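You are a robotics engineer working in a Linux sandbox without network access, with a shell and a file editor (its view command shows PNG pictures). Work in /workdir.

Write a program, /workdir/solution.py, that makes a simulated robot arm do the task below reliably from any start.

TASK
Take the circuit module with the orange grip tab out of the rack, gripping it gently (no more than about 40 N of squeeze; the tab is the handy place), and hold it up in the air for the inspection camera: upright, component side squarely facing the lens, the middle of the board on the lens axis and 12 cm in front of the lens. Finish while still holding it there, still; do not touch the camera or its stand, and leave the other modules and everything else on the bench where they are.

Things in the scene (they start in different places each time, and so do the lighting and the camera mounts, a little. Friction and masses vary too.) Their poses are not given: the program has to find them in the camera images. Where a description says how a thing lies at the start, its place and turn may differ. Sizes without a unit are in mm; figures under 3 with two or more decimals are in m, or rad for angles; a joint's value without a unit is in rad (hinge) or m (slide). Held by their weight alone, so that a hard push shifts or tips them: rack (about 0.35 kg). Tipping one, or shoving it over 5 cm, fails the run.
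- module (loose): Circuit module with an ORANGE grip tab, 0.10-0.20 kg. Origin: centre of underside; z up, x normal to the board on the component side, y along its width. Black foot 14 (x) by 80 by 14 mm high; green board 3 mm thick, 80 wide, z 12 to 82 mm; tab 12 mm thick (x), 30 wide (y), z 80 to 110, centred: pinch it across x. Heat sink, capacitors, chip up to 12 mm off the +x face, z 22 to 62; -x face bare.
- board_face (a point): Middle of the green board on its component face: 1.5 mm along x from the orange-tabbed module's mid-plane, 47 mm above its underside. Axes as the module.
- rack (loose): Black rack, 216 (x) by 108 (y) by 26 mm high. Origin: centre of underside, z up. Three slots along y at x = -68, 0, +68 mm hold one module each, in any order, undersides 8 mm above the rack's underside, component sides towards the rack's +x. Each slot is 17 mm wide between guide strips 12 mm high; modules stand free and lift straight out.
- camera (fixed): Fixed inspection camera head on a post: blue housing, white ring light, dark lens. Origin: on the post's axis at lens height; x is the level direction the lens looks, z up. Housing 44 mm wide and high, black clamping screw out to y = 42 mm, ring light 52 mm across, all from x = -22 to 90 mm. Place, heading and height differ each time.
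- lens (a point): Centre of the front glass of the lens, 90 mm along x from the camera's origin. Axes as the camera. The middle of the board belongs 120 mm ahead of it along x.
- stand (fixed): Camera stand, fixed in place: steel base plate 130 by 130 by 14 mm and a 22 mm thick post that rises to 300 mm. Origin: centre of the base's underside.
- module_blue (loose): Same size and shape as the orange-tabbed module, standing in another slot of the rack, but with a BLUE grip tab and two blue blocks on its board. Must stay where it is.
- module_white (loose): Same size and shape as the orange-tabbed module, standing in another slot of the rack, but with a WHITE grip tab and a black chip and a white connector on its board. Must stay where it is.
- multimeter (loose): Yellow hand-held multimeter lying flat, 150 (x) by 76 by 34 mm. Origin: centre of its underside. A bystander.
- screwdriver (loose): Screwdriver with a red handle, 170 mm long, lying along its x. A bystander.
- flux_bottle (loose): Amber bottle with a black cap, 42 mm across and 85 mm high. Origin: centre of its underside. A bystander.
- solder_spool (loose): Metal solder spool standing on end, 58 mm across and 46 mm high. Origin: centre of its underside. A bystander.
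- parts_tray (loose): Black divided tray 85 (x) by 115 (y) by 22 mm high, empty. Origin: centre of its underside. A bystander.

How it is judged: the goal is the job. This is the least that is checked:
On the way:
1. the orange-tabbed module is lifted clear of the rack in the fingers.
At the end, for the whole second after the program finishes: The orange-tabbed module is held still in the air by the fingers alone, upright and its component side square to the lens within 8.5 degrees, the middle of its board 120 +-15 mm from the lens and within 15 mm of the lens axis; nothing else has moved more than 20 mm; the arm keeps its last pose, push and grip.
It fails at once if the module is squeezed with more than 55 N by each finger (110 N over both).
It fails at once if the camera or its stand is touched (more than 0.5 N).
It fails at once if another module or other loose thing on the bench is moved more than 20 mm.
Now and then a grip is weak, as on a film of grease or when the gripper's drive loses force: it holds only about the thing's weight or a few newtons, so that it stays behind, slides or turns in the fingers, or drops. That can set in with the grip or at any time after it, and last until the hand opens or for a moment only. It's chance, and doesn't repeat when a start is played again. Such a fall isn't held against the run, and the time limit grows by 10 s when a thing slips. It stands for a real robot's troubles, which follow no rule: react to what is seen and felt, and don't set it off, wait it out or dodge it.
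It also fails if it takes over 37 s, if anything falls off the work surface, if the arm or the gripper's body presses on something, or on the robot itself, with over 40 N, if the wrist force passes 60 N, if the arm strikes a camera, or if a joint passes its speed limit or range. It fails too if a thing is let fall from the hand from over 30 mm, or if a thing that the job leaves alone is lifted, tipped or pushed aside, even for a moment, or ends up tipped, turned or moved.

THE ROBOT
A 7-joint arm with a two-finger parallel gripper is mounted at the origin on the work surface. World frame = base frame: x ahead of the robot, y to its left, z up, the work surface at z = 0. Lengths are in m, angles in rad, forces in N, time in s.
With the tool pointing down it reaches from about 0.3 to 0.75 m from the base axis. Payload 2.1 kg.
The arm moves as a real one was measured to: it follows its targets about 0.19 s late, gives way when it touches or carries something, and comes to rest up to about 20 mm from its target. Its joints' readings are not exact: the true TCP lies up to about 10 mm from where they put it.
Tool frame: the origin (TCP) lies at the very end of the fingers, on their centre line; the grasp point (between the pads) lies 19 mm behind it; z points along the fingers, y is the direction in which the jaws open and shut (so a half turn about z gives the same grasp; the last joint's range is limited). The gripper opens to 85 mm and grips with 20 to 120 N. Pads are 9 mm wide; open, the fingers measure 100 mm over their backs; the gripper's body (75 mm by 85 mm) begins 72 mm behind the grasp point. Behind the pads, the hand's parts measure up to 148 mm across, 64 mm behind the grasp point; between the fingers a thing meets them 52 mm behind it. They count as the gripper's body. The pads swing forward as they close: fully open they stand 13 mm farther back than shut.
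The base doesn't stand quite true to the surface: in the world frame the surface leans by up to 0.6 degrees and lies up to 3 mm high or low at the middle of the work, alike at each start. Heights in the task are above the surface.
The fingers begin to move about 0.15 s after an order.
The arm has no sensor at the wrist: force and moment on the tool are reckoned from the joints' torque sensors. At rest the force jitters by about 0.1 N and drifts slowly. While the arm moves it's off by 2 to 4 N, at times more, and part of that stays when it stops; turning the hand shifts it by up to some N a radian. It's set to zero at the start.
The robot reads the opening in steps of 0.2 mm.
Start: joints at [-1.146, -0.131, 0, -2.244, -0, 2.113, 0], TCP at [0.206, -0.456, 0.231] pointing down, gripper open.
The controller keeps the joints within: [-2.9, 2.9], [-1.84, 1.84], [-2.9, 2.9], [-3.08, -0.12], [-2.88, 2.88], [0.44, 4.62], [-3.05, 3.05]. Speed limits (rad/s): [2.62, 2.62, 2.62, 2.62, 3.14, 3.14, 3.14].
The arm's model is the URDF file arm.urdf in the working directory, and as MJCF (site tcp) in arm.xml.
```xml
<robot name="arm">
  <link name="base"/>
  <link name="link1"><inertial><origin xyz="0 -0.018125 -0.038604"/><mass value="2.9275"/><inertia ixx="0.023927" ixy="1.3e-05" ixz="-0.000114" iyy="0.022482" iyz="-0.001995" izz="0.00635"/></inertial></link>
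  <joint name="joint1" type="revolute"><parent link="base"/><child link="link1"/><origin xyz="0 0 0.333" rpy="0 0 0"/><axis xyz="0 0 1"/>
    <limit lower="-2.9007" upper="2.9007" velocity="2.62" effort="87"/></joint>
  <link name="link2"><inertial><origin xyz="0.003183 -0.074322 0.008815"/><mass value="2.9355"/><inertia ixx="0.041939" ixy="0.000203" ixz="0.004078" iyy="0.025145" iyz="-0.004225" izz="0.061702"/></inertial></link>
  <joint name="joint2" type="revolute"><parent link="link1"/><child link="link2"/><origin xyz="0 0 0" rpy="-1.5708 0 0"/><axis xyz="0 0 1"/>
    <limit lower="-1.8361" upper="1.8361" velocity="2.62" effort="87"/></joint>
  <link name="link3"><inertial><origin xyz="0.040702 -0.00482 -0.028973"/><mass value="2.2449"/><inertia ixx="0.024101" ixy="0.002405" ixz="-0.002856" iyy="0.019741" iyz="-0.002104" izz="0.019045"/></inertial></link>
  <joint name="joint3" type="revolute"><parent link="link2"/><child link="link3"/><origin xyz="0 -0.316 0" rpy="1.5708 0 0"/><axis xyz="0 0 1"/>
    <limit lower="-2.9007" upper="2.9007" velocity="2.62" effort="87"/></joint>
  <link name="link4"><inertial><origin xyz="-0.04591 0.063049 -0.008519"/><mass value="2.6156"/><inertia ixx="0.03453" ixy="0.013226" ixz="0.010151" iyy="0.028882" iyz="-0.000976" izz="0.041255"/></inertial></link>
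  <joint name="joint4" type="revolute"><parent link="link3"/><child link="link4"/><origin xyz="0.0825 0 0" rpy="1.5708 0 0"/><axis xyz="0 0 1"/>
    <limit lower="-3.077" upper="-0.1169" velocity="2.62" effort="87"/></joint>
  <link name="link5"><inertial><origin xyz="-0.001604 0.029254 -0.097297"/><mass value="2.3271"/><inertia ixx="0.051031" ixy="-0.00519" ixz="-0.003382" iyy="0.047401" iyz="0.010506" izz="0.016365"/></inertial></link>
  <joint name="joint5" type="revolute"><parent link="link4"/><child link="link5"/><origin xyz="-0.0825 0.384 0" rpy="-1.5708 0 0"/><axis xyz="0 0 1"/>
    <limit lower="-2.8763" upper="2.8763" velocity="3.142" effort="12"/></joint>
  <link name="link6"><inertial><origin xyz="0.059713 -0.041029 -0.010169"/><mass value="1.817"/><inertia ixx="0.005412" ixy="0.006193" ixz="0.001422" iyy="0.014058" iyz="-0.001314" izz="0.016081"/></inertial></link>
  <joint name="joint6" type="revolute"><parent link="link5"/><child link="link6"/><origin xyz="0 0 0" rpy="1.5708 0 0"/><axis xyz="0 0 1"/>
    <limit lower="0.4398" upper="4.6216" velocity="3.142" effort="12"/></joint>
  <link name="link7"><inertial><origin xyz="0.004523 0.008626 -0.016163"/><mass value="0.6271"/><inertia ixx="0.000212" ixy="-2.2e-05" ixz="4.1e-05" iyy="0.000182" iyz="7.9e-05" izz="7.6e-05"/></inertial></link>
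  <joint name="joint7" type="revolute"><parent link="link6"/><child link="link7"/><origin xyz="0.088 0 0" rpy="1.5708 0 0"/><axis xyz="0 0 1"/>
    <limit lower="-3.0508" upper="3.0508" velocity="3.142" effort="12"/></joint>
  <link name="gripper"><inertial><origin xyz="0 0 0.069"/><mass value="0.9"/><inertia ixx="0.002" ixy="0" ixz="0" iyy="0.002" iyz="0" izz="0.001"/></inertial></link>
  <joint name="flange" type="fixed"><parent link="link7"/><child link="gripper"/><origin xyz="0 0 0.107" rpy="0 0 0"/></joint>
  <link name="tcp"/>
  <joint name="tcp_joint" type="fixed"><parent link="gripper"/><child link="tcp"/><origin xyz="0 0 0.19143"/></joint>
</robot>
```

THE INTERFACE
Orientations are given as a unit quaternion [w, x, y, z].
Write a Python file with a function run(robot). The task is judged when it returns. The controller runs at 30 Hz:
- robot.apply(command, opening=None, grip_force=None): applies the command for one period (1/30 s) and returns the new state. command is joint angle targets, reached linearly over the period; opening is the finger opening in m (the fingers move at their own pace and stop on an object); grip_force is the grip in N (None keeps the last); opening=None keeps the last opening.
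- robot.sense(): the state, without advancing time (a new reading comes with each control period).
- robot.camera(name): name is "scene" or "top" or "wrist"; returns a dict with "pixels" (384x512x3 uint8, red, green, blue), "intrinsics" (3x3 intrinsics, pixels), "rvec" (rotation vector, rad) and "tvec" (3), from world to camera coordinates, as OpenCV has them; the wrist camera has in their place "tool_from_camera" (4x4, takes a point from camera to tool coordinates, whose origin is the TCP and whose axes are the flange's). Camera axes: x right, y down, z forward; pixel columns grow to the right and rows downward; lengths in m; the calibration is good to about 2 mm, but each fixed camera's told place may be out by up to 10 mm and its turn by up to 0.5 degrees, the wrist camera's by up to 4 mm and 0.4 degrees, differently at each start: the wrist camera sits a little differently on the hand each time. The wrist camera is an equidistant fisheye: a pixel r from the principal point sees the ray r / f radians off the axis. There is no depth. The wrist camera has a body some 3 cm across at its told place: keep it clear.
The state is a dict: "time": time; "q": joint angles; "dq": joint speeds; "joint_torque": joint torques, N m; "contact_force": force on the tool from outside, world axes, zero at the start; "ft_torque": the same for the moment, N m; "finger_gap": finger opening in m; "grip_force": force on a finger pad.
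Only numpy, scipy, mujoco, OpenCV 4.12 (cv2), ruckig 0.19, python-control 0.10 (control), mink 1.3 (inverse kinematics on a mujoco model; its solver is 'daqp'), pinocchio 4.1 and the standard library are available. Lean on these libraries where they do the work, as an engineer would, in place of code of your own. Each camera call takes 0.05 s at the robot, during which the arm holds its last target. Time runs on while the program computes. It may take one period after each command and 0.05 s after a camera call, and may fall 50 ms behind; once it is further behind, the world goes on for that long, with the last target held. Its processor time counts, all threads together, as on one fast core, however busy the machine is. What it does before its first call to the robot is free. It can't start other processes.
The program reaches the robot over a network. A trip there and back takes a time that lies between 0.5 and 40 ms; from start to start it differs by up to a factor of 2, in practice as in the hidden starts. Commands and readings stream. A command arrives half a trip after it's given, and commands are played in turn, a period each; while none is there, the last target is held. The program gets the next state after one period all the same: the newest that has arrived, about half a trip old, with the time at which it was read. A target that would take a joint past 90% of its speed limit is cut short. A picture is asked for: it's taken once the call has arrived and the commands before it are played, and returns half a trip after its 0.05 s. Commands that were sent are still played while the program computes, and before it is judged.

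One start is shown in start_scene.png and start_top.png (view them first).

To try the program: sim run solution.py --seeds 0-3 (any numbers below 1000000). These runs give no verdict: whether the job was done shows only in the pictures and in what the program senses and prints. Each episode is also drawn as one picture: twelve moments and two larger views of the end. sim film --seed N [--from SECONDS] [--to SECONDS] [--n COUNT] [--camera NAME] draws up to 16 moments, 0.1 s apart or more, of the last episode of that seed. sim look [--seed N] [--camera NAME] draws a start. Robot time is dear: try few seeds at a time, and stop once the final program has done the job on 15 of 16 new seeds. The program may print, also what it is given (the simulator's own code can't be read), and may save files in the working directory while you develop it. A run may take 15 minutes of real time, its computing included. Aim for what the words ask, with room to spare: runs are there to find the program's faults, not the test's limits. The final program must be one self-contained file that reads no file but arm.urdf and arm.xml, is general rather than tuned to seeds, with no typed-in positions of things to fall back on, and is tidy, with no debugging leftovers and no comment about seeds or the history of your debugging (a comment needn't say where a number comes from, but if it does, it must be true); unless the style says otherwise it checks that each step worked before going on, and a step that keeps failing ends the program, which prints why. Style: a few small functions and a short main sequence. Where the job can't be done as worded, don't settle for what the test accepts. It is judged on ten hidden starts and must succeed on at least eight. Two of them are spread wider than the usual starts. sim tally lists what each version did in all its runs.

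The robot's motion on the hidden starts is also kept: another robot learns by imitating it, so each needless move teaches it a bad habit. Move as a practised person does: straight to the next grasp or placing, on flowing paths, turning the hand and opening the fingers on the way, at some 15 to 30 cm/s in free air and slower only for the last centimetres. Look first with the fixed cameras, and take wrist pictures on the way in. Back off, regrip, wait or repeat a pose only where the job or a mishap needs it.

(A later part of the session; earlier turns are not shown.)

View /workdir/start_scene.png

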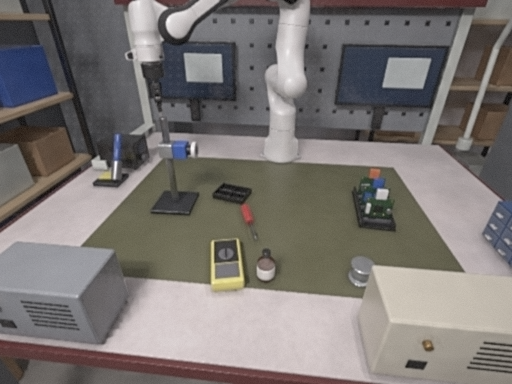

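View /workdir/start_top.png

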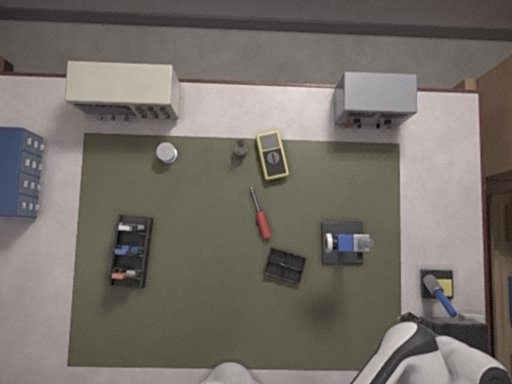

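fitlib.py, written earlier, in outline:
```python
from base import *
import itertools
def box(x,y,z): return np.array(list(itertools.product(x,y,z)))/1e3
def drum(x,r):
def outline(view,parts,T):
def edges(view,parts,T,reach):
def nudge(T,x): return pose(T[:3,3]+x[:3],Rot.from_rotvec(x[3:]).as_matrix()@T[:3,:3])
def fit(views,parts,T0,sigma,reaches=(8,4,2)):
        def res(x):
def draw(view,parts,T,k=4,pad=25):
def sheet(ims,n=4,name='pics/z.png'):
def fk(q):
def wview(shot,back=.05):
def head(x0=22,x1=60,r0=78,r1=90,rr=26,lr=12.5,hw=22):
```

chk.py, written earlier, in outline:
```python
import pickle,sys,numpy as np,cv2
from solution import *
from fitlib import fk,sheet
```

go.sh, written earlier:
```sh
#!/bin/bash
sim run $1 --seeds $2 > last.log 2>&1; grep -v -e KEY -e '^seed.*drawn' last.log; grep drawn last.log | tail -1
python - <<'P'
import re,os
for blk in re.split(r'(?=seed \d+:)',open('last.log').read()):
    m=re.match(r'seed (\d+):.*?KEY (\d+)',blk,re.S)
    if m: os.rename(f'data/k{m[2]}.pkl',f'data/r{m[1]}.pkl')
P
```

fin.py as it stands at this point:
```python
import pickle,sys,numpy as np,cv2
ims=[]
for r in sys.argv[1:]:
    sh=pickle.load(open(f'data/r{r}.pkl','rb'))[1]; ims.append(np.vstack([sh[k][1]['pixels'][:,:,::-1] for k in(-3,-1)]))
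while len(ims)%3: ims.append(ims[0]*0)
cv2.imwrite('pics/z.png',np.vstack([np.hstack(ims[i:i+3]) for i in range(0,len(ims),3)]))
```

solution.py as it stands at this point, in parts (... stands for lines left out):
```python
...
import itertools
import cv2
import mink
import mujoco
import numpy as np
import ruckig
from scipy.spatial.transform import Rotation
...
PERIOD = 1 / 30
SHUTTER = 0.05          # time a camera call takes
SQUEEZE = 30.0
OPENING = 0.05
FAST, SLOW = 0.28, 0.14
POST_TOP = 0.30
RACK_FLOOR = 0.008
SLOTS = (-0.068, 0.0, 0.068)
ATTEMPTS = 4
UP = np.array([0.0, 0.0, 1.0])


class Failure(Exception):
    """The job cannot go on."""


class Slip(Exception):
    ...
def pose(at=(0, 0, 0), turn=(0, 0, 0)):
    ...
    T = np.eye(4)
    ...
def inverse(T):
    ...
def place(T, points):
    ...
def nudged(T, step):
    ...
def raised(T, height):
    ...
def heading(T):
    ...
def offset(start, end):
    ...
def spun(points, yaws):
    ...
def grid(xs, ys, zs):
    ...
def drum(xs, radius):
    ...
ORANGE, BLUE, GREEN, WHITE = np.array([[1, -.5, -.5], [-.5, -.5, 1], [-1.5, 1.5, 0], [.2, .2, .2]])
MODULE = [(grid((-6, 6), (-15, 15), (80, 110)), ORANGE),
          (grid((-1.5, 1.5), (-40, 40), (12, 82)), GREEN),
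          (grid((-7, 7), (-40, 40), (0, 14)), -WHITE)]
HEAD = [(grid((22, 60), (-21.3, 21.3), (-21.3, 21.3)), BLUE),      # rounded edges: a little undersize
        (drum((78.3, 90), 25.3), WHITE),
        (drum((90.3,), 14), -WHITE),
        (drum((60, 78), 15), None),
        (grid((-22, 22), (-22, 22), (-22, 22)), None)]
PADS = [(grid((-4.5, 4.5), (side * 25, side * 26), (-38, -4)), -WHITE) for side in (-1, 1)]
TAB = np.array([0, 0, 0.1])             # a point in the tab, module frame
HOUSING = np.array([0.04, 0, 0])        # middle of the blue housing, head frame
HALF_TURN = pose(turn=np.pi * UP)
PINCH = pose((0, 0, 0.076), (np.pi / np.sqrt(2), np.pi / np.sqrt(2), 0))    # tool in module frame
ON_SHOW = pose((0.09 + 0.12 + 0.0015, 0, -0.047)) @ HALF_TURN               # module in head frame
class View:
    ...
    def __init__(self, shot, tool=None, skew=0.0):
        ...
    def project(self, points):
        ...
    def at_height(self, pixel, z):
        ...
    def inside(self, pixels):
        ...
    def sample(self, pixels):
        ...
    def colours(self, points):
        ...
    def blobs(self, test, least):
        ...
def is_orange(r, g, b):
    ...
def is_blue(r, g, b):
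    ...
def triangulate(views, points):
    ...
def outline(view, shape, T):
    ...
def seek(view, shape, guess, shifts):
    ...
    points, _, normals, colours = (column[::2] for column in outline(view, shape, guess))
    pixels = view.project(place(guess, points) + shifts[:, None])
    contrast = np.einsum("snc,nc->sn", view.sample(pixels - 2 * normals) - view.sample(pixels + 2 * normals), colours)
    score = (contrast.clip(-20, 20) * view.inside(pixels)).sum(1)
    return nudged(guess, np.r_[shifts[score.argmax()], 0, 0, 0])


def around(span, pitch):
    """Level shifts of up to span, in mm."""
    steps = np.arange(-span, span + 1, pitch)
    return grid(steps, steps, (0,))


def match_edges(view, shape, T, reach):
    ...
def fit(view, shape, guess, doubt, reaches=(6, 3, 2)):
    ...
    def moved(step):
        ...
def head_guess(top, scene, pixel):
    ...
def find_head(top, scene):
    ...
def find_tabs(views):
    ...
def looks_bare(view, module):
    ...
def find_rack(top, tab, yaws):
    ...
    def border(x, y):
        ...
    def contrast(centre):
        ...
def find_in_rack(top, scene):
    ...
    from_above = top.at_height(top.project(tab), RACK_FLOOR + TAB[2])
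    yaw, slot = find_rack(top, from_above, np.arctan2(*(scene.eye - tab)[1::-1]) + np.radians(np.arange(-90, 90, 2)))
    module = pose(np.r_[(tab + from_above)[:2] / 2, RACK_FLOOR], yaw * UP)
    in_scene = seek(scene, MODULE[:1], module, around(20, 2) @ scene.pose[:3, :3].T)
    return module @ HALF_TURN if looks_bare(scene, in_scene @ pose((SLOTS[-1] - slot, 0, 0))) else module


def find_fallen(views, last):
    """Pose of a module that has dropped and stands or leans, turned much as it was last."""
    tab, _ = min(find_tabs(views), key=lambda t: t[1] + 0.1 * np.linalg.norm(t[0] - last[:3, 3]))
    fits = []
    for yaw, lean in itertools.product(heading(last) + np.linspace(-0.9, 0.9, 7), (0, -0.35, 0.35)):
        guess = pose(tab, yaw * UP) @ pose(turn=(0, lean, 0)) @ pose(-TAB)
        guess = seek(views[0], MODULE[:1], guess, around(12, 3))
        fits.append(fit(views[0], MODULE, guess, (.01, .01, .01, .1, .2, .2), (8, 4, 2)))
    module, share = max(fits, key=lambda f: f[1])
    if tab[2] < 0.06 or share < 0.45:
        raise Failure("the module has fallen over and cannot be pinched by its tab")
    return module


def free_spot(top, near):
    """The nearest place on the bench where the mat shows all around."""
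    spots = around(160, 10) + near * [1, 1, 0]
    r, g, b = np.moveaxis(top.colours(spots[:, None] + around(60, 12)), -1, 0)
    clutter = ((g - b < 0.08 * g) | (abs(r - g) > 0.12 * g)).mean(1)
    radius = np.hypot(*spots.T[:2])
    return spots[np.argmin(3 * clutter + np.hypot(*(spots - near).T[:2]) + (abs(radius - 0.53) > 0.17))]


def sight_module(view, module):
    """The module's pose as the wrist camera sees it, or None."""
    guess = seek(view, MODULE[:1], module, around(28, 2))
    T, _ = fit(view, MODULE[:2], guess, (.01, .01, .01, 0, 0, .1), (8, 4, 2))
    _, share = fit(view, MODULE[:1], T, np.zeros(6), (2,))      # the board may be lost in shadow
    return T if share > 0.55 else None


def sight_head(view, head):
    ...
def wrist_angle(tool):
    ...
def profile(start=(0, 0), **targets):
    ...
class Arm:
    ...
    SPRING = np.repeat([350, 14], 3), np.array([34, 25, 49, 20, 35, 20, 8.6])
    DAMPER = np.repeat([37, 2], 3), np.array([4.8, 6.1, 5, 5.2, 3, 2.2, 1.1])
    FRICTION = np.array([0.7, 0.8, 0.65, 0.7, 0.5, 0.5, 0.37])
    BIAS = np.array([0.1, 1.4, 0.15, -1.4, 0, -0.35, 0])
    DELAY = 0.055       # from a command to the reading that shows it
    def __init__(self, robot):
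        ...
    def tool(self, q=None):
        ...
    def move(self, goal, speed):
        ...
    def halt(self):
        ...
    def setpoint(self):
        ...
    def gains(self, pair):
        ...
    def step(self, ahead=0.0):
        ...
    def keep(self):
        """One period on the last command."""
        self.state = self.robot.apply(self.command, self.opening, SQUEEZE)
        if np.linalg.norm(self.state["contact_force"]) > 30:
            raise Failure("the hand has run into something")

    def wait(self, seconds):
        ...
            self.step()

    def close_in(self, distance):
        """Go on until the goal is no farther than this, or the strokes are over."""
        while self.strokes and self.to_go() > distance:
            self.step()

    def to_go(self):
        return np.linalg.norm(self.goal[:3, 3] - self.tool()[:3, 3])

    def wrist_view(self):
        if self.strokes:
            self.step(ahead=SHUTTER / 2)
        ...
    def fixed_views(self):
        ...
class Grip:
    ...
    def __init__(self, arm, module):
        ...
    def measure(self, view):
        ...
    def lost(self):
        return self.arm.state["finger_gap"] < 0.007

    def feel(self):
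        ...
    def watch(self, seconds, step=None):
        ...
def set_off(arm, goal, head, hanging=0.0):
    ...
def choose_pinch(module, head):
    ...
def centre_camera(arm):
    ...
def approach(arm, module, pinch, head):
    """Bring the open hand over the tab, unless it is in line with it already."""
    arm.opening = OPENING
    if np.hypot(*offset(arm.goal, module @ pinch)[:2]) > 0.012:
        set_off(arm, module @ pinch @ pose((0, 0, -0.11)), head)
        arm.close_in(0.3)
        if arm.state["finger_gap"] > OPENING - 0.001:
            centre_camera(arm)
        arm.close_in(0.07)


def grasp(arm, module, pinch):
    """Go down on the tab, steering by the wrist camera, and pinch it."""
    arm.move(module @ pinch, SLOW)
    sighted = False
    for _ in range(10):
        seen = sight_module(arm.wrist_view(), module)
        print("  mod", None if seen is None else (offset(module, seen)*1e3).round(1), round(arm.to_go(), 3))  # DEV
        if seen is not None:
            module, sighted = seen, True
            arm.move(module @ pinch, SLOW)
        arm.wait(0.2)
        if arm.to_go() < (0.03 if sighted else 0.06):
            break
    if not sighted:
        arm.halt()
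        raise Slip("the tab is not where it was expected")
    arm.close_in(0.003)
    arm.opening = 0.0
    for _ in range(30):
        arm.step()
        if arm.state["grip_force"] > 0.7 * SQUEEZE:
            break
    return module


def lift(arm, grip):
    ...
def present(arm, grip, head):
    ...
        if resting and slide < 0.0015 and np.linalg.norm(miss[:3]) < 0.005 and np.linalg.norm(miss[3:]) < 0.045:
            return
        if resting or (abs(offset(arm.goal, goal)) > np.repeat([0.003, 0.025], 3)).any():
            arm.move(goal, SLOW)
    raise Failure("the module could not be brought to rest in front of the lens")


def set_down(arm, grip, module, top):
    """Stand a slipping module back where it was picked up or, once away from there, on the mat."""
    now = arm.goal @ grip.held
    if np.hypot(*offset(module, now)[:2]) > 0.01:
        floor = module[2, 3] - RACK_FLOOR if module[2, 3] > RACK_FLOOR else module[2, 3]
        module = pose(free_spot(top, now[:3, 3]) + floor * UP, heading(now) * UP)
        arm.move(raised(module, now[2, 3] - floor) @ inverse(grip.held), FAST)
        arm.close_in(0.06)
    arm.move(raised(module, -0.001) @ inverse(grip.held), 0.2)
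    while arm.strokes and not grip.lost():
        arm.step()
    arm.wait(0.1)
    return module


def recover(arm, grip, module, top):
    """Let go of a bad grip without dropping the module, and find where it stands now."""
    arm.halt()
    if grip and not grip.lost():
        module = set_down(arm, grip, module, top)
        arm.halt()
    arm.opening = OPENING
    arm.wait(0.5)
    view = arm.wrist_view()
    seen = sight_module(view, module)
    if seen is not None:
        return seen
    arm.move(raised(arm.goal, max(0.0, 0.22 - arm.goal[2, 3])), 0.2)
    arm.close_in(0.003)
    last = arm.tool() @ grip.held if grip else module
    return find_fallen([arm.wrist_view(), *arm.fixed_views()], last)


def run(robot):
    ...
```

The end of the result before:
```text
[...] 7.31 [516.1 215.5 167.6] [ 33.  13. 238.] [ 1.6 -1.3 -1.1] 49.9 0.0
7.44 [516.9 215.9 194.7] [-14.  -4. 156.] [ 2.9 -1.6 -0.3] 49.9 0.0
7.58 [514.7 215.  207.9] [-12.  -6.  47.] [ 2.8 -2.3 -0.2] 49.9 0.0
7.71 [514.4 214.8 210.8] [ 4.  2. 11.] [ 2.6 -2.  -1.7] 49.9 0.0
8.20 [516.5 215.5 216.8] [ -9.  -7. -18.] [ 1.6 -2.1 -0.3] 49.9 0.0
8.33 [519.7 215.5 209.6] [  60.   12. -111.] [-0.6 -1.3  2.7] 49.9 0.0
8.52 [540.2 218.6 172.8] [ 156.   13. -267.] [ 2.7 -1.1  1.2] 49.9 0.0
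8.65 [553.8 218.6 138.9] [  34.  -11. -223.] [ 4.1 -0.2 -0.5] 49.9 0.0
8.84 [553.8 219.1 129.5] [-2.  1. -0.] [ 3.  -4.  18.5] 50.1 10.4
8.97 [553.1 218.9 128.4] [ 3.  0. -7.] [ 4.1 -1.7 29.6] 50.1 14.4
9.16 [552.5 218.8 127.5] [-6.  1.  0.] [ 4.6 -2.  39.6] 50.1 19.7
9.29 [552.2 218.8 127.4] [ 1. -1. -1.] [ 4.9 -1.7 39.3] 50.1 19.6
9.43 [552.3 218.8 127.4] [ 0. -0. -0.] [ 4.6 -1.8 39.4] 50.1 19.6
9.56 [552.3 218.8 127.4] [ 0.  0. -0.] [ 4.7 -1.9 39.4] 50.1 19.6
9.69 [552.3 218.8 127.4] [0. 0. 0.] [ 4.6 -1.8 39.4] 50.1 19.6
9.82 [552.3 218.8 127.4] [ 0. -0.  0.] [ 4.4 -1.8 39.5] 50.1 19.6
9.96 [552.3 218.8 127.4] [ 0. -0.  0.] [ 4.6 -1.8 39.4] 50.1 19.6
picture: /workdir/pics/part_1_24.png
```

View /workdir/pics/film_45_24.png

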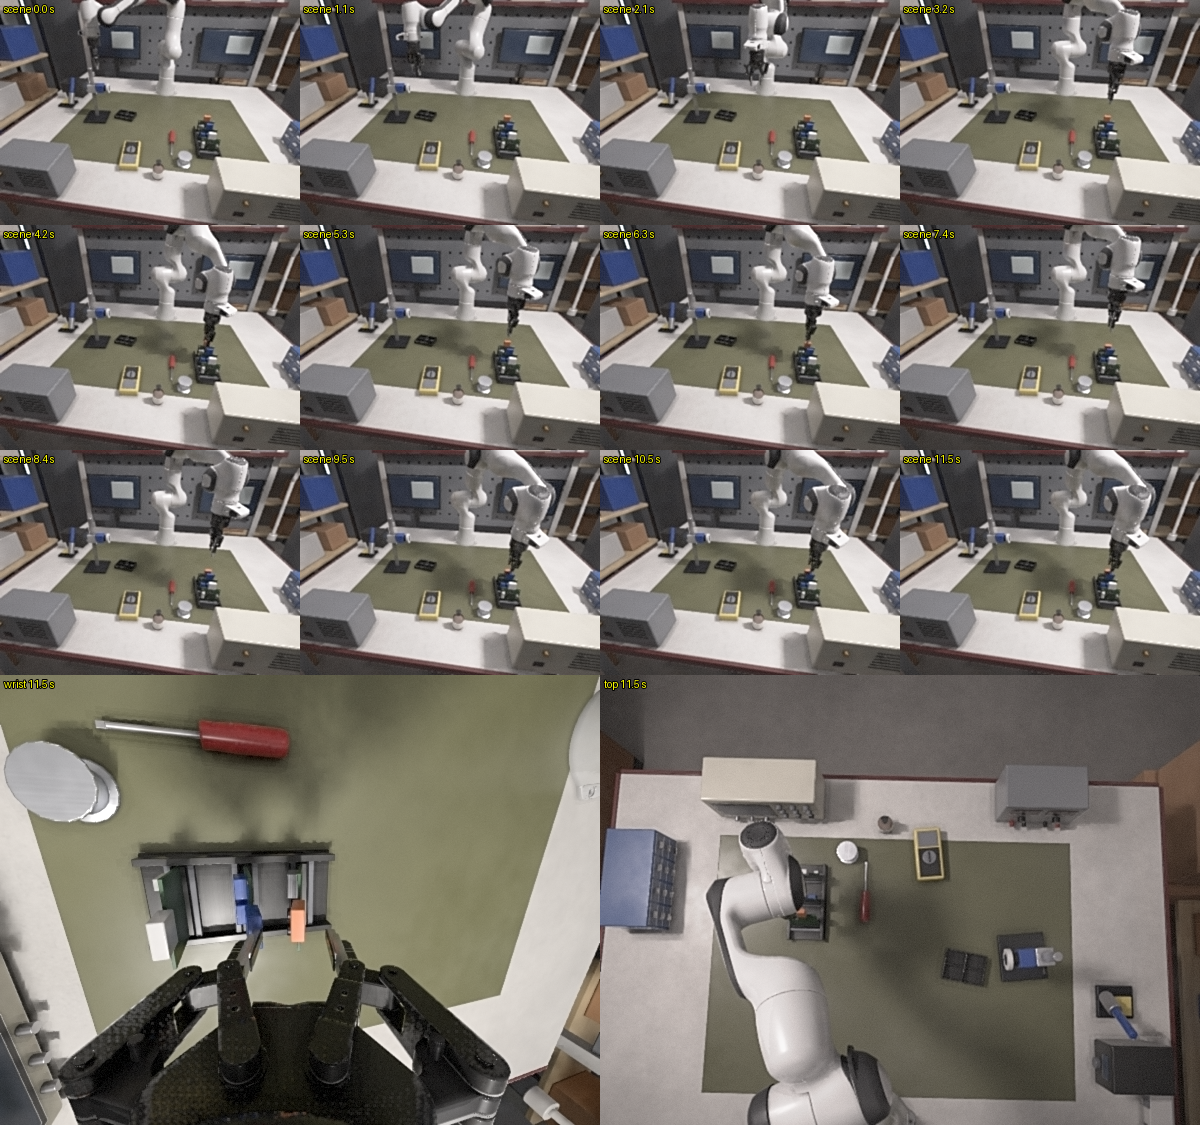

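```bash
cd /workdir; cp solution.py v3.py; python - <<'E'
s=open('solution.py').read()
def cut(a,b,new):
    global s
    i=s.index(a); j=s.index(b,i) if b else len(s); s=s[:i]+new+s[j:]
def rep(a,b):
    global s
    assert a in s,a
    s=s.replace(a,b)
cut('def seek(','def around','''def contrasts(view, shape, T, shifts):
    """How well the shape's outline stands out at T, for each of the shifts."""
    points, _, normals, colours = (column[::2] for column in outline(view, shape, T))
    pixels = view.project(place(T, points) + shifts[:, None])
    edges = np.einsum("snc,nc->sn", view.sample(pixels - 2 * normals) - view.sample(pixels + 2 * normals), colours)
    return (edges.clip(-20, 20) * view.inside(pixels)).mean(1)


def seek(view, shape, guess, shifts):
    """The guess, moved by that shift which makes its outline stand out most."""
    return nudged(guess, np.r_[shifts[contrasts(view, shape, guess, shifts).argmax()], 0, 0, 0])


''')
cut('def find_fallen','def free_spot','''def find_fallen(wrist, top, scene, last):
    """Pose of a dropped module, taken to be facing more like its last pose than the other way."""
    tab, _ = min(find_tabs((wrist, scene, top)), key=lambda t: t[1] + 0.1 * np.linalg.norm(t[0] - last[:3, 3]))
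    guesses = [pose(tab, yaw * UP) @ pose(turn=(0, lean, 0)) @ pose(-TAB)
               for yaw in np.radians(range(0, 360, 12)) for lean in np.radians(range(0, 91, 15))]
    guesses = [T for T in guesses if -0.015 < T[2, 3] < 0.045]
    guesses.sort(key=lambda T: -sum(contrasts(view, MODULE, T, around(12, 4) @ view.pose[:3, :3].T).max()
                                    for view in (wrist, scene)))
    fits = [fit(wrist, MODULE, seek(wrist, MODULE, T, around(16, 2)), (.01, .01, .01, .1, .1, .1), (10, 6, 3, 2))
            for T in guesses[:4]]
    module, share = max(fits, key=lambda f: f[1], default=(None, 0))
    print("  fallen", tab.round(3), [round(f[1], 2) for f in fits], np.degrees(np.arccos(module[2, 2])), module[:3, 3])  # DEV
    if share < 0.4:
        raise Failure("the dropped module cannot be made out")
    if module[2, 2] > UPRIGHT:
        module = pose(place(module, TAB) - TAB, heading(module) * UP)
    return module if module[:3, 1] @ last[:3, 1] > 0 else module @ HALF_TURN


''')
rep('''    T, _ = fit(view, MODULE[:2], guess, (.01, .01, .01, 0, 0, .1), (8, 4, 2))''','''    lean = 0 if module[2, 2] > UPRIGHT else 0.1
    T, _ = fit(view, MODULE[:2], guess, (.01, .01, .01, lean, lean, .1), (8, 4, 2))''')
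rep("ATTEMPTS = 4\n","ATTEMPTS = 4\nUPRIGHT = np.cos(0.25)  # a module that leans less than this is standing on its foot\n")
rep('''        if np.linalg.norm(self.state["contact_force"]) > 30:
            raise''','''        if np.linalg.norm(self.state["contact_force"]) > 27:
            self.robot.apply(self.state["q"])
            raise''')
rep('''    def to_go(self):''','''    def touch_down(self, distance=0.0, until=lambda: False):
        """Like close_in, but stay where the hand is if it meets something below it."""
        while self.strokes and self.to_go() > distance and not until():
            self.step()
            if self.state["contact_force"][2] > 8:
                self.plan.update(self.state["q"])
                self.goal, self.strokes, self.speed = self.tool(), [], np.zeros(7)

    def to_go(self):''')
rep('''        arm.wait(0.2)
        if arm.to_go() < (0.03''','''        due = arm.clock + 0.18
        arm.touch_down(until=lambda: arm.clock > due)
        if arm.to_go() < (0.03''')
rep("    arm.close_in(0.003)\n    arm.opening = 0.0","    arm.touch_down(0.003)\n    arm.opening = 0.0")
rep('''    if np.hypot(*offset(arm.goal, module @ pinch)[:2]) > 0.012:''','''    aside = offset(np.eye(4), inverse(arm.goal) @ module @ pinch)
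    if np.hypot(*aside[:2]) > 0.012 or np.linalg.norm(aside[3:]) > 0.3:''')
rep('''        return self.arm.state["finger_gap"] < 0.007''','''        return self.arm.state["finger_gap"] < 0.007 or place(self.seen, TAB)[2] > 0.002''')
cut('def set_down',None,'''def set_down(arm, grip, module, bench):
    """Stand a slipping module back where it was picked up or, once away from there, on the mat."""
    now = arm.goal @ grip.first
    if np.hypot(*offset(module, now)[:2]) > 0.01:
        module = pose(bench.free_spot(now[:3, 3]), heading(now) * UP)
        arm.move(raised(module, now[2, 3] - module[2, 3]) @ inverse(grip.first), FAST)
        arm.close_in(0.06)
    arm.move(module @ inverse(grip.first), 0.2)
    arm.touch_down(until=grip.lost)
    arm.halt()
    return module


def recover(arm, grip, module, bench):
    """Let go of a bad grip, without dropping the module if that can be helped, and find it again."""
    arm.halt()
    if grip and not grip.lost():
        module = set_down(arm, grip, module, bench)
    last = arm.goal @ grip.first if grip else module
    arm.opening = OPENING
    arm.wait(0.5)
    seen = sight_module(arm.wrist_view(), module)
    if seen is not None and np.hypot(*offset(module, seen)[:2]) < 0.008:
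        return seen
    arm.move(raised(arm.goal, max(0.0, 0.22 - arm.goal[2, 3])), 0.2)
    arm.close_in(0.003)
    return find_fallen(arm.wrist_view(), *arm.fixed_views(), last)


def plan_stand_up(module, bench):
    """A pinch across the tab's width and a place to stand the module, leaving the hand most room."""
    up = module[2, :3]
    lean, spot = np.arctan2(up[0], up[2]), bench.free_spot(place(module, TAB / 2))
    plans = []
    for share, flip, turn in itertools.product((0.5, 0.7), (np.eye(4), HALF_TURN), (0, -1, 1, -2, 2)):
        pinch = pose((0, 0, 0.097), (0, np.pi + share * lean, 0)) @ pose((0, 0, 0.005)) @ flip
        stood = pose(spot, (np.arctan2(-module[0, 1], module[1, 1]) + 0.8 * turn) * UP)
        tools = [raised(T @ pinch, height) for T in (module, stood) for height in (0, 0.06, 0.12)]
        room = min(bench.room(tool) for tool in tools)
        if max(abs(wrist_angle(tool)) for tool in tools) < 2.6 and room > 0.005:
            plans.append((min(room, 0.04) - 0.003 * abs(turn) - 0.03 * share, pinch, stood))
    if not plans:
        raise Failure("there is no room for the hand where the module has fallen")
    return max(plans, key=lambda p: p[0])[1:]


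def stand_up(arm, module, head, bench):
    """Pick up a fallen module by the sides of its tab and stand it on the mat."""
    pinch, stood = plan_stand_up(module, bench)
    approach(arm, module, pinch, head)
    module = grasp(arm, module, pinch)
    held = inverse(arm.tool()) @ module
    arm.move(raised(arm.goal, 0.13), 0.2)
    arm.close_in(0.04)
    if arm.state["finger_gap"] < 0.02:
        raise Slip("the fallen module was not caught")
    arm.move(raised(stood, max(0.05, (arm.goal @ held)[2, 3] - 0.02)) @ inverse(held), FAST)
    arm.close_in(0.003)
    view = arm.wrist_view()
    sagged = [view.tool @ held @ pose(TAB, (0, angle, 0)) @ pose(-TAB) for angle in np.linspace(-0.6, 0.6, 9)]
    seen, share = max((fit(view, MODULE, T, (.002, .002, .002, .03, .1, .03)) for T in sagged), key=lambda f: f[1])
    print("  stood", share, np.degrees(offset(view.tool @ held, seen)[3:]))  # DEV
    arm.move(stood @ inverse(seen) @ view.tool, SLOW)
    arm.touch_down()
    arm.opening = OPENING
    arm.wait(0.35)
    arm.move(arm.goal @ pose((0, 0, -0.1)), 0.2)
    arm.close_in(0.04)
    return stood


def run(robot):
    arm = Arm(robot)
    top, scene = arm.fixed_views()
    try:
        head, module = find_head(top, scene), find_in_rack(top, scene)
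        bench = Bench(top, head, module)
        for _ in range(ATTEMPTS):
            grip = None
            try:
                if module[2, 2] < UPRIGHT:
                    module = stand_up(arm, module, head, bench)
                pinch = choose_pinch(module, head)
                approach(arm, module, pinch, head)
                module = grasp(arm, module, pinch)
                grip = Grip(arm, module)
                lift(arm, grip)
                present(arm, grip, head)
                print("Done: the module is held in front of the lens.")
                return
            except Slip as slip:
                print(f"Gripping again: {slip}.")
                module = recover(arm, grip, module, bench)
        raise Failure(f"no firm grip in {ATTEMPTS} attempts")
    except Failure as failure:
        print(f"Stopped: {failure}.")
''')
cut('def free_spot','def sight_module','''class Bench:
    """Where there is room on the bench, for putting things right after a slip."""

    HAND = np.array([[0, -40, -85, 36], [0, 40, -85, 36], [0, 0, -140, 50], [0, 0, -220, 60],
                     [0, 0, -300, 80], [-83, 0, -172, 25]]) / 1000      # balls in the tool frame

    def __init__(self, top, head, module):
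        self.top = top
        post = grid((0,), (0,), range(0, 301, 20)) + head[:3, 3] * [1, 1, 0]
        self.solid = np.r_[post, place(head, grid(range(-20, 91, 22), (-25, 25), (-25, 25))),
                           place(module, grid(range(-136, 137, 34), (-40, 0, 40), (40, 95)))]

    def room(self, tool):
        """Least distance of the hand from the camera, its stand, the rack and the end of its reach."""
        balls = place(tool, self.HAND[:, :3])
        gaps = np.linalg.norm(balls[:, None] - self.solid, axis=-1).min(1) - self.HAND[:, 3]
        return min(gaps.min(), 0.72 - np.linalg.norm(balls[4] - 0.333 * UP))

    def free_spot(self, near):
        """The nearest place within easy reach where the mat shows all around."""
        spots = around(200, 10) + near * [1, 1, 0]
        r, g, b = np.moveaxis(self.top.colours(spots[:, None] + around(60, 12)), -1, 0)
        clutter = ((g - b < 0.08 * g) | (abs(r - g) > 0.12 * g)).mean(1)
        awkward = abs(np.hypot(*spots.T[:2]) - 0.53) > 0.17
        return spots[np.argmin(3 * clutter + awkward + np.hypot(*(spots - near).T[:2]))] + 0.005 * UP


''')
open('solution.py','w').write(s)
s=open('weak.py').read()
s=s.replace("            o=s.a[1]\n","            o=s.a[1] if s.n<14 or s.a[1]<.0121 else 0\n")
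open('weak.py','w').write(s)
E
cat > t9.py <<'E'
import pickle,sys,time
from solution import *
from fitlib import fk,sheet
from chk import draw
np.set_printoptions(precision=3,suppress=True)
ims=[]
for r in sys.argv[1:]:
    log,sh=pickle.load(open(f'data/r{r}.pkl','rb')); top,sc=View(sh[0][1]),View(sh[1][1]); m=find_in_rack(top,sc); h=find_head(top,sc); B=Bench(top,h,m)
    k=[i for i,s in enumerate(sh) if s[0]=='top'][1]; w=View(sh[k-1][1],fk(sh[k-1][3]['q'])); t=time.time()
    try:
        T=find_fallen(w,View(sh[k][1]),View(sh[k+1][1]),w.tool@inverse(PINCH)); print(r,time.time()-t,'x axis',T[:3,0])
        ims+=[draw(w,[(MODULE,T)],4,40),draw(View(sh[k+1][1]),[(MODULE,T)],6,30)]
        if T[2,2]<UPRIGHT: p,st=plan_stand_up(T,B); print('   tool z',(T@p)[:3,2],(st@p)[:3,2],'x',(T@p)[:3,0],st[:3,3],B.room(T@p),B.room(st@p))
    except Failure as e: print(r,e)
sheet([cv2.resize(i,(480,480)) for i in ims],4)
E
python t9.py 24 25 26 27 28 29
```

View /workdir/pics/z.png

```text
  fallen [0.531 0.234 0.105] [np.float64(0.24), np.float64(0.25), np.float64(0.25), np.float64(0.25)] 41.2538278125742 [0.562 0.156 0.03 ]
24 the dropped module cannot be made out
  fallen [0.414 0.263 0.085] [np.float64(0.81), np.float64(0.59), np.float64(0.82), np.float64(0.43)] 58.06444591690139 [0.491 0.241 0.028]
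25 0.2924621105194092 x axis [0.552 0.051 0.832]
   tool z [ 0.451 -0.224 -0.864] [-0.475  0.079 -0.877] x [ 0.878 -0.065  0.475] [0.451 0.133 0.005] 0.009840612370567547 0.04421908651526534
  fallen [0.633 0.28  0.107] [np.float64(0.94), np.float64(0.94), np.float64(0.25), np.float64(0.29)] 17.790573823114944 [0.603 0.272 0.014]
26 0.29959607124328613 x axis [ 0.945  0.122 -0.305]
26 there is no room for the hand where the module has fallen
  fallen [ 0.492 -0.027  0.01 ] [np.float64(0.91), np.float64(0.88), np.float64(0.92), np.float64(0.87)] 91.45068617105211 [0.502 0.068 0.02 ]
27 0.11290383338928223 x axis [ 0.002  0.025 -1.   ]
   tool z [ 0.057  0.457 -0.888] [-0.114 -0.892 -0.438] x [0.113 0.88  0.461] [0.496 0.069 0.005] 0.030486563653027002 0.02859864255058224
  fallen [ 0.539 -0.064  0.026] [np.float64(0.82), np.float64(0.78), np.float64(0.84), np.float64(0.83)] 82.03101441135375 [0.581 0.002 0.021]
28 0.1712181568145752 x axis [-0.15  -0.087 -0.985]
   tool z [ 0.078  0.42  -0.904] [ 0.323 -0.778 -0.539] x [0.399 0.818 0.414] [ 0.613 -0.014  0.005] 0.037642458445752806 0.06815324020484706
  fallen [ 0.467 -0.249  0.03 ] [np.float64(0.75), np.float64(0.81), np.float64(0.7), np.float64(0.84)] 84.7437816602577 [ 0.553 -0.21   0.027]
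29 0.16416549682617188 x axis [-0.1   -0.004 -0.995]
   tool z [ 0.591  0.324 -0.738] [-0.208 -0.641 -0.739] x [0.675 0.302 0.673] [ 0.549 -0.232  0.005] 0.0956704376549733 0.10817910215026116
```

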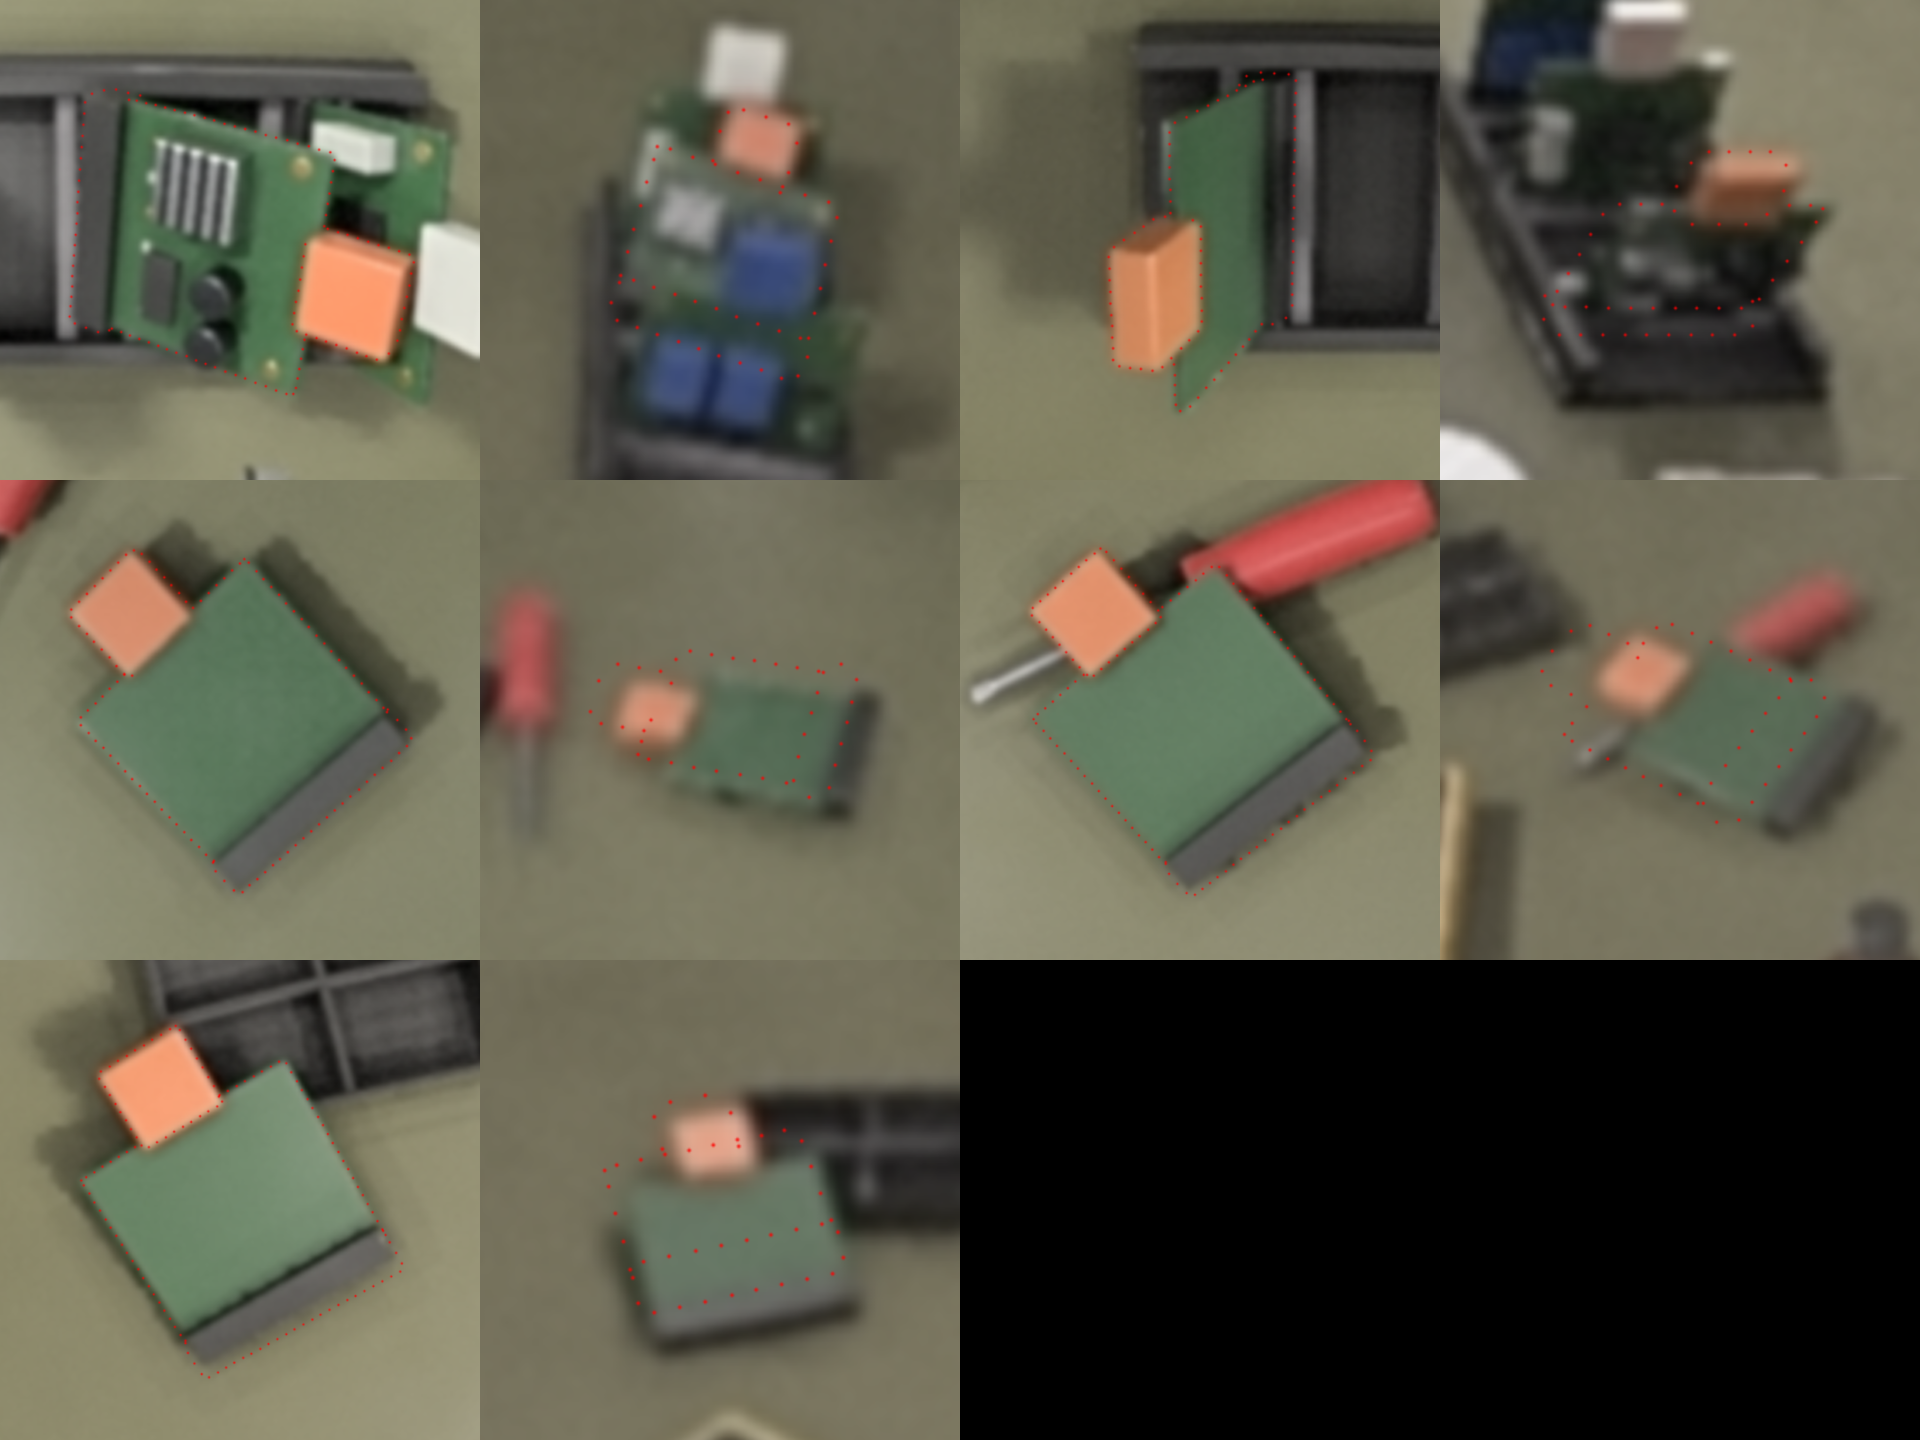

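```bash
cd /workdir; python - <<'E'
s=open('solution.py').read()
def rep(a,b):
    global s
    assert a in s,a
    s=s.replace(a,b)
rep('''    guesses = [pose(tab, yaw * UP) @ pose(turn=(0, lean''','''    tab = min((wrist.at_height(pixel, tab[2]) for pixel in wrist.blobs(is_orange, 100)),
              key=lambda p: np.linalg.norm(p - tab), default=tab)
    guesses = [pose(tab, yaw * UP) @ pose(turn=(0, lean''')
rep('''contrasts(view, MODULE, T, around(12, 4) @ view.pose[:3, :3].T).max()
                                    for view in (wrist, scene)))''','''contrasts(view, MODULE, T, shifts @ view.pose[:3, :3].T).max()
                                    for view, shifts in ((wrist, around(8, 4)), (scene, around(25, 5)))))''')
rep("0.72 - np.linalg","0.76 - np.linalg")
rep("UPRIGHT = np.cos(0.25)","UPRIGHT = np.cos(0.17)")
open('solution.py','w').write(s)
E
python t9.py 24 26 | grep -v tool
f(){ grep -v -e head -e slide -e printed; }
./go.sh w_a.py 24 | f;  ./go.sh w_b.py 25 | f; ./go.sh w_c.py 27 | f
```

```text
  fallen [0.551 0.217 0.105] [np.float64(0.92), np.float64(0.93), np.float64(0.5), np.float64(0.41)] 17.282348235442807 [0.522 0.215 0.009]
24 0.3102986812591553 x axis [ 0.955  0.005 -0.296]
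  fallen [0.633 0.278 0.107] [np.float64(0.94), np.float64(0.94), np.float64(0.16), np.float64(0.29)] 17.758537569517244 [0.603 0.272 0.015]
26 0.3036355972290039 x axis [ 0.945  0.121 -0.304]
seed 24: ran (13.92 s, 0.08 s of it while the program computed)
  peaks (forces smoothed over 0.04 s; joint_speed as a share of its limit): {'wrist_N': 2.72, 'joint_speed': 0.29}
      mod [ 16.6 -13.1  -0.6  -0.   -0.  -37.1] 0.119
      mod [-0.3 -2.  -0.5 -0.  -0.  -0.3] 0.107
      mod [-1.  -1.8  3.  -0.  -0.  16. ] 0.08
      mod [-1.  -0.2  2.3  0.   0.  -4.3] 0.045
    >>> weak at 4.71
    Gripping again: the module is sliding out of the fingers.
      mod [-0.3 -0.1  0.2  0.  -0.  -3.5] 0.071
      mod [-0.2  0.1  0.6  0.  -0.   2. ] 0.064
      mod [-0.2  1.2 -1.6  0.  -0.  -3.3] 0.032
    Done: the module is held in front of the lens.
1 run
seed 24 drawn, picture: /workdir/pics/film_51_24.png
seed 25: ran (21.52 s, 0.51 s of it while the program computed)
  peaks (forces smoothed over 0.04 s; joint_speed as a share of its limit): {'wrist_N': 3.49, 'joint_speed': 0.66}
      mod [18.2  1.5 -0.2 -0.  -0.  16.8] 0.12
      mod [-1.1 -1.1  2.7 -0.  -0.  -7.4] 0.107
      mod [-0.3 -2.   3.1 -0.  -0.  12.1] 0.076
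      mod [ -1.3   0.3   2.    0.   -0.  -10. ] 0.047
    >>> weak at 5.07
    Gripping again: the fingers have lost their force.
      fallen [0.413 0.254 0.078] [np.float64(0.88), np.float64(0.86), np.float64(0.82), np.float64(0.51)] 56.39748035492193 [0.4914035  0.24706818 0.02284494]
      mod [ 0.1  1.8  1.2 -7.2 -4.2 11.5] 0.131
      mod [  0.3   0.1   0.3   0.5  -2.3 -11.8] 0.116
      mod [ -0.9   1.3   2.   -1.3 -22.1  -2.5] 0.088
      mod [  1.3  -0.8 -22.1  15.6 231.1  -5.2] 0.051
      mod None 0.032
      stood 0.4262295081967213 [0.86362202 7.54246802 0.44427319]
      mod [-27.9  19.5   2.5  -0.   -0.  -20.4] 0.108
      mod [ -0.7  -0.4  -4.6  -0.    0.  -15.8] 0.125
      mod [ -0.3  -5.9  12.1  -0.   -0.  -27.1] 0.087
      mod None 0.044
      mod None 0.029
    Gripping again: the module is not between the fingers.
      fallen [0.39  0.16  0.015] [np.float64(0.9), np.float64(0.9), np.float64(0.72), np.float64(0.71)] 91.20835461311069 [0.48509864 0.14622333 0.01549865]
    Stopped: there is no room for the hand where the module has fallen.
1 run
seed 25 drawn, picture: /workdir/pics/film_52_25.png
seed 27: ran (23.35 s, 0.24 s of it while the program computed)
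  peaks (forces smoothed over 0.04 s; joint_speed as a share of its limit): {'wrist_N': 5.22, 'joint_speed': 0.7}
      mod [  1.2  -1.1  -1.1  -0.   -0.  -15.2] 0.118
      mod [-1.4 -4.2  4.4  0.   0.  10. ] 0.106
      mod [ -0.1  -0.    0.6   0.   -0.  -14.8] 0.076
      mod [-0.7  0.1  0.   0.  -0.   9.7] 0.048
    >>> weak at 6.12
    Gripping again: the fingers have lost their force.
      fallen [ 0.44  -0.047  0.022] [np.float64(0.51), np.float64(0.85), np.float64(0.61), np.float64(0.77)] 85.59014390705518 [0.47269944 0.04403027 0.01901714]
      mod [  -3.5    1.9   -7.7 -125.3   34.9   -5.3] 0.127
      mod [-1.6 -0.2 -0.8  2.4 -1.5 13. ] 0.106
      mod [ 0.3  1.2  0.5 -7.8  3.4 -2.1] 0.082
      mod [ 1.3  1.6 -0.4  4.5 -3.1 -2.2] 0.05
      mod [ 2.2  1.  -0.2  5.4  0.5 -8.6] 0.02
      stood 0.5987261146496815 [0.35402107 1.68084691 1.06514502]
      mod [ -1.9  -3.7  -2.5  -0.   -0.  -18.7] 0.101
      mod [-0.2  0.6 -0.6 -0.   0.   7.3] 0.097
      mod [-0.7  0.6 -1.6 -0.  -0.  -8.5] 0.067
      mod [ 1.1  1.3 -3.2 -0.   0.  11.8] 0.041
    Done: the module is held in front of the lens.
1 run
seed 27 drawn, picture: /workdir/pics/film_53_27.png
```

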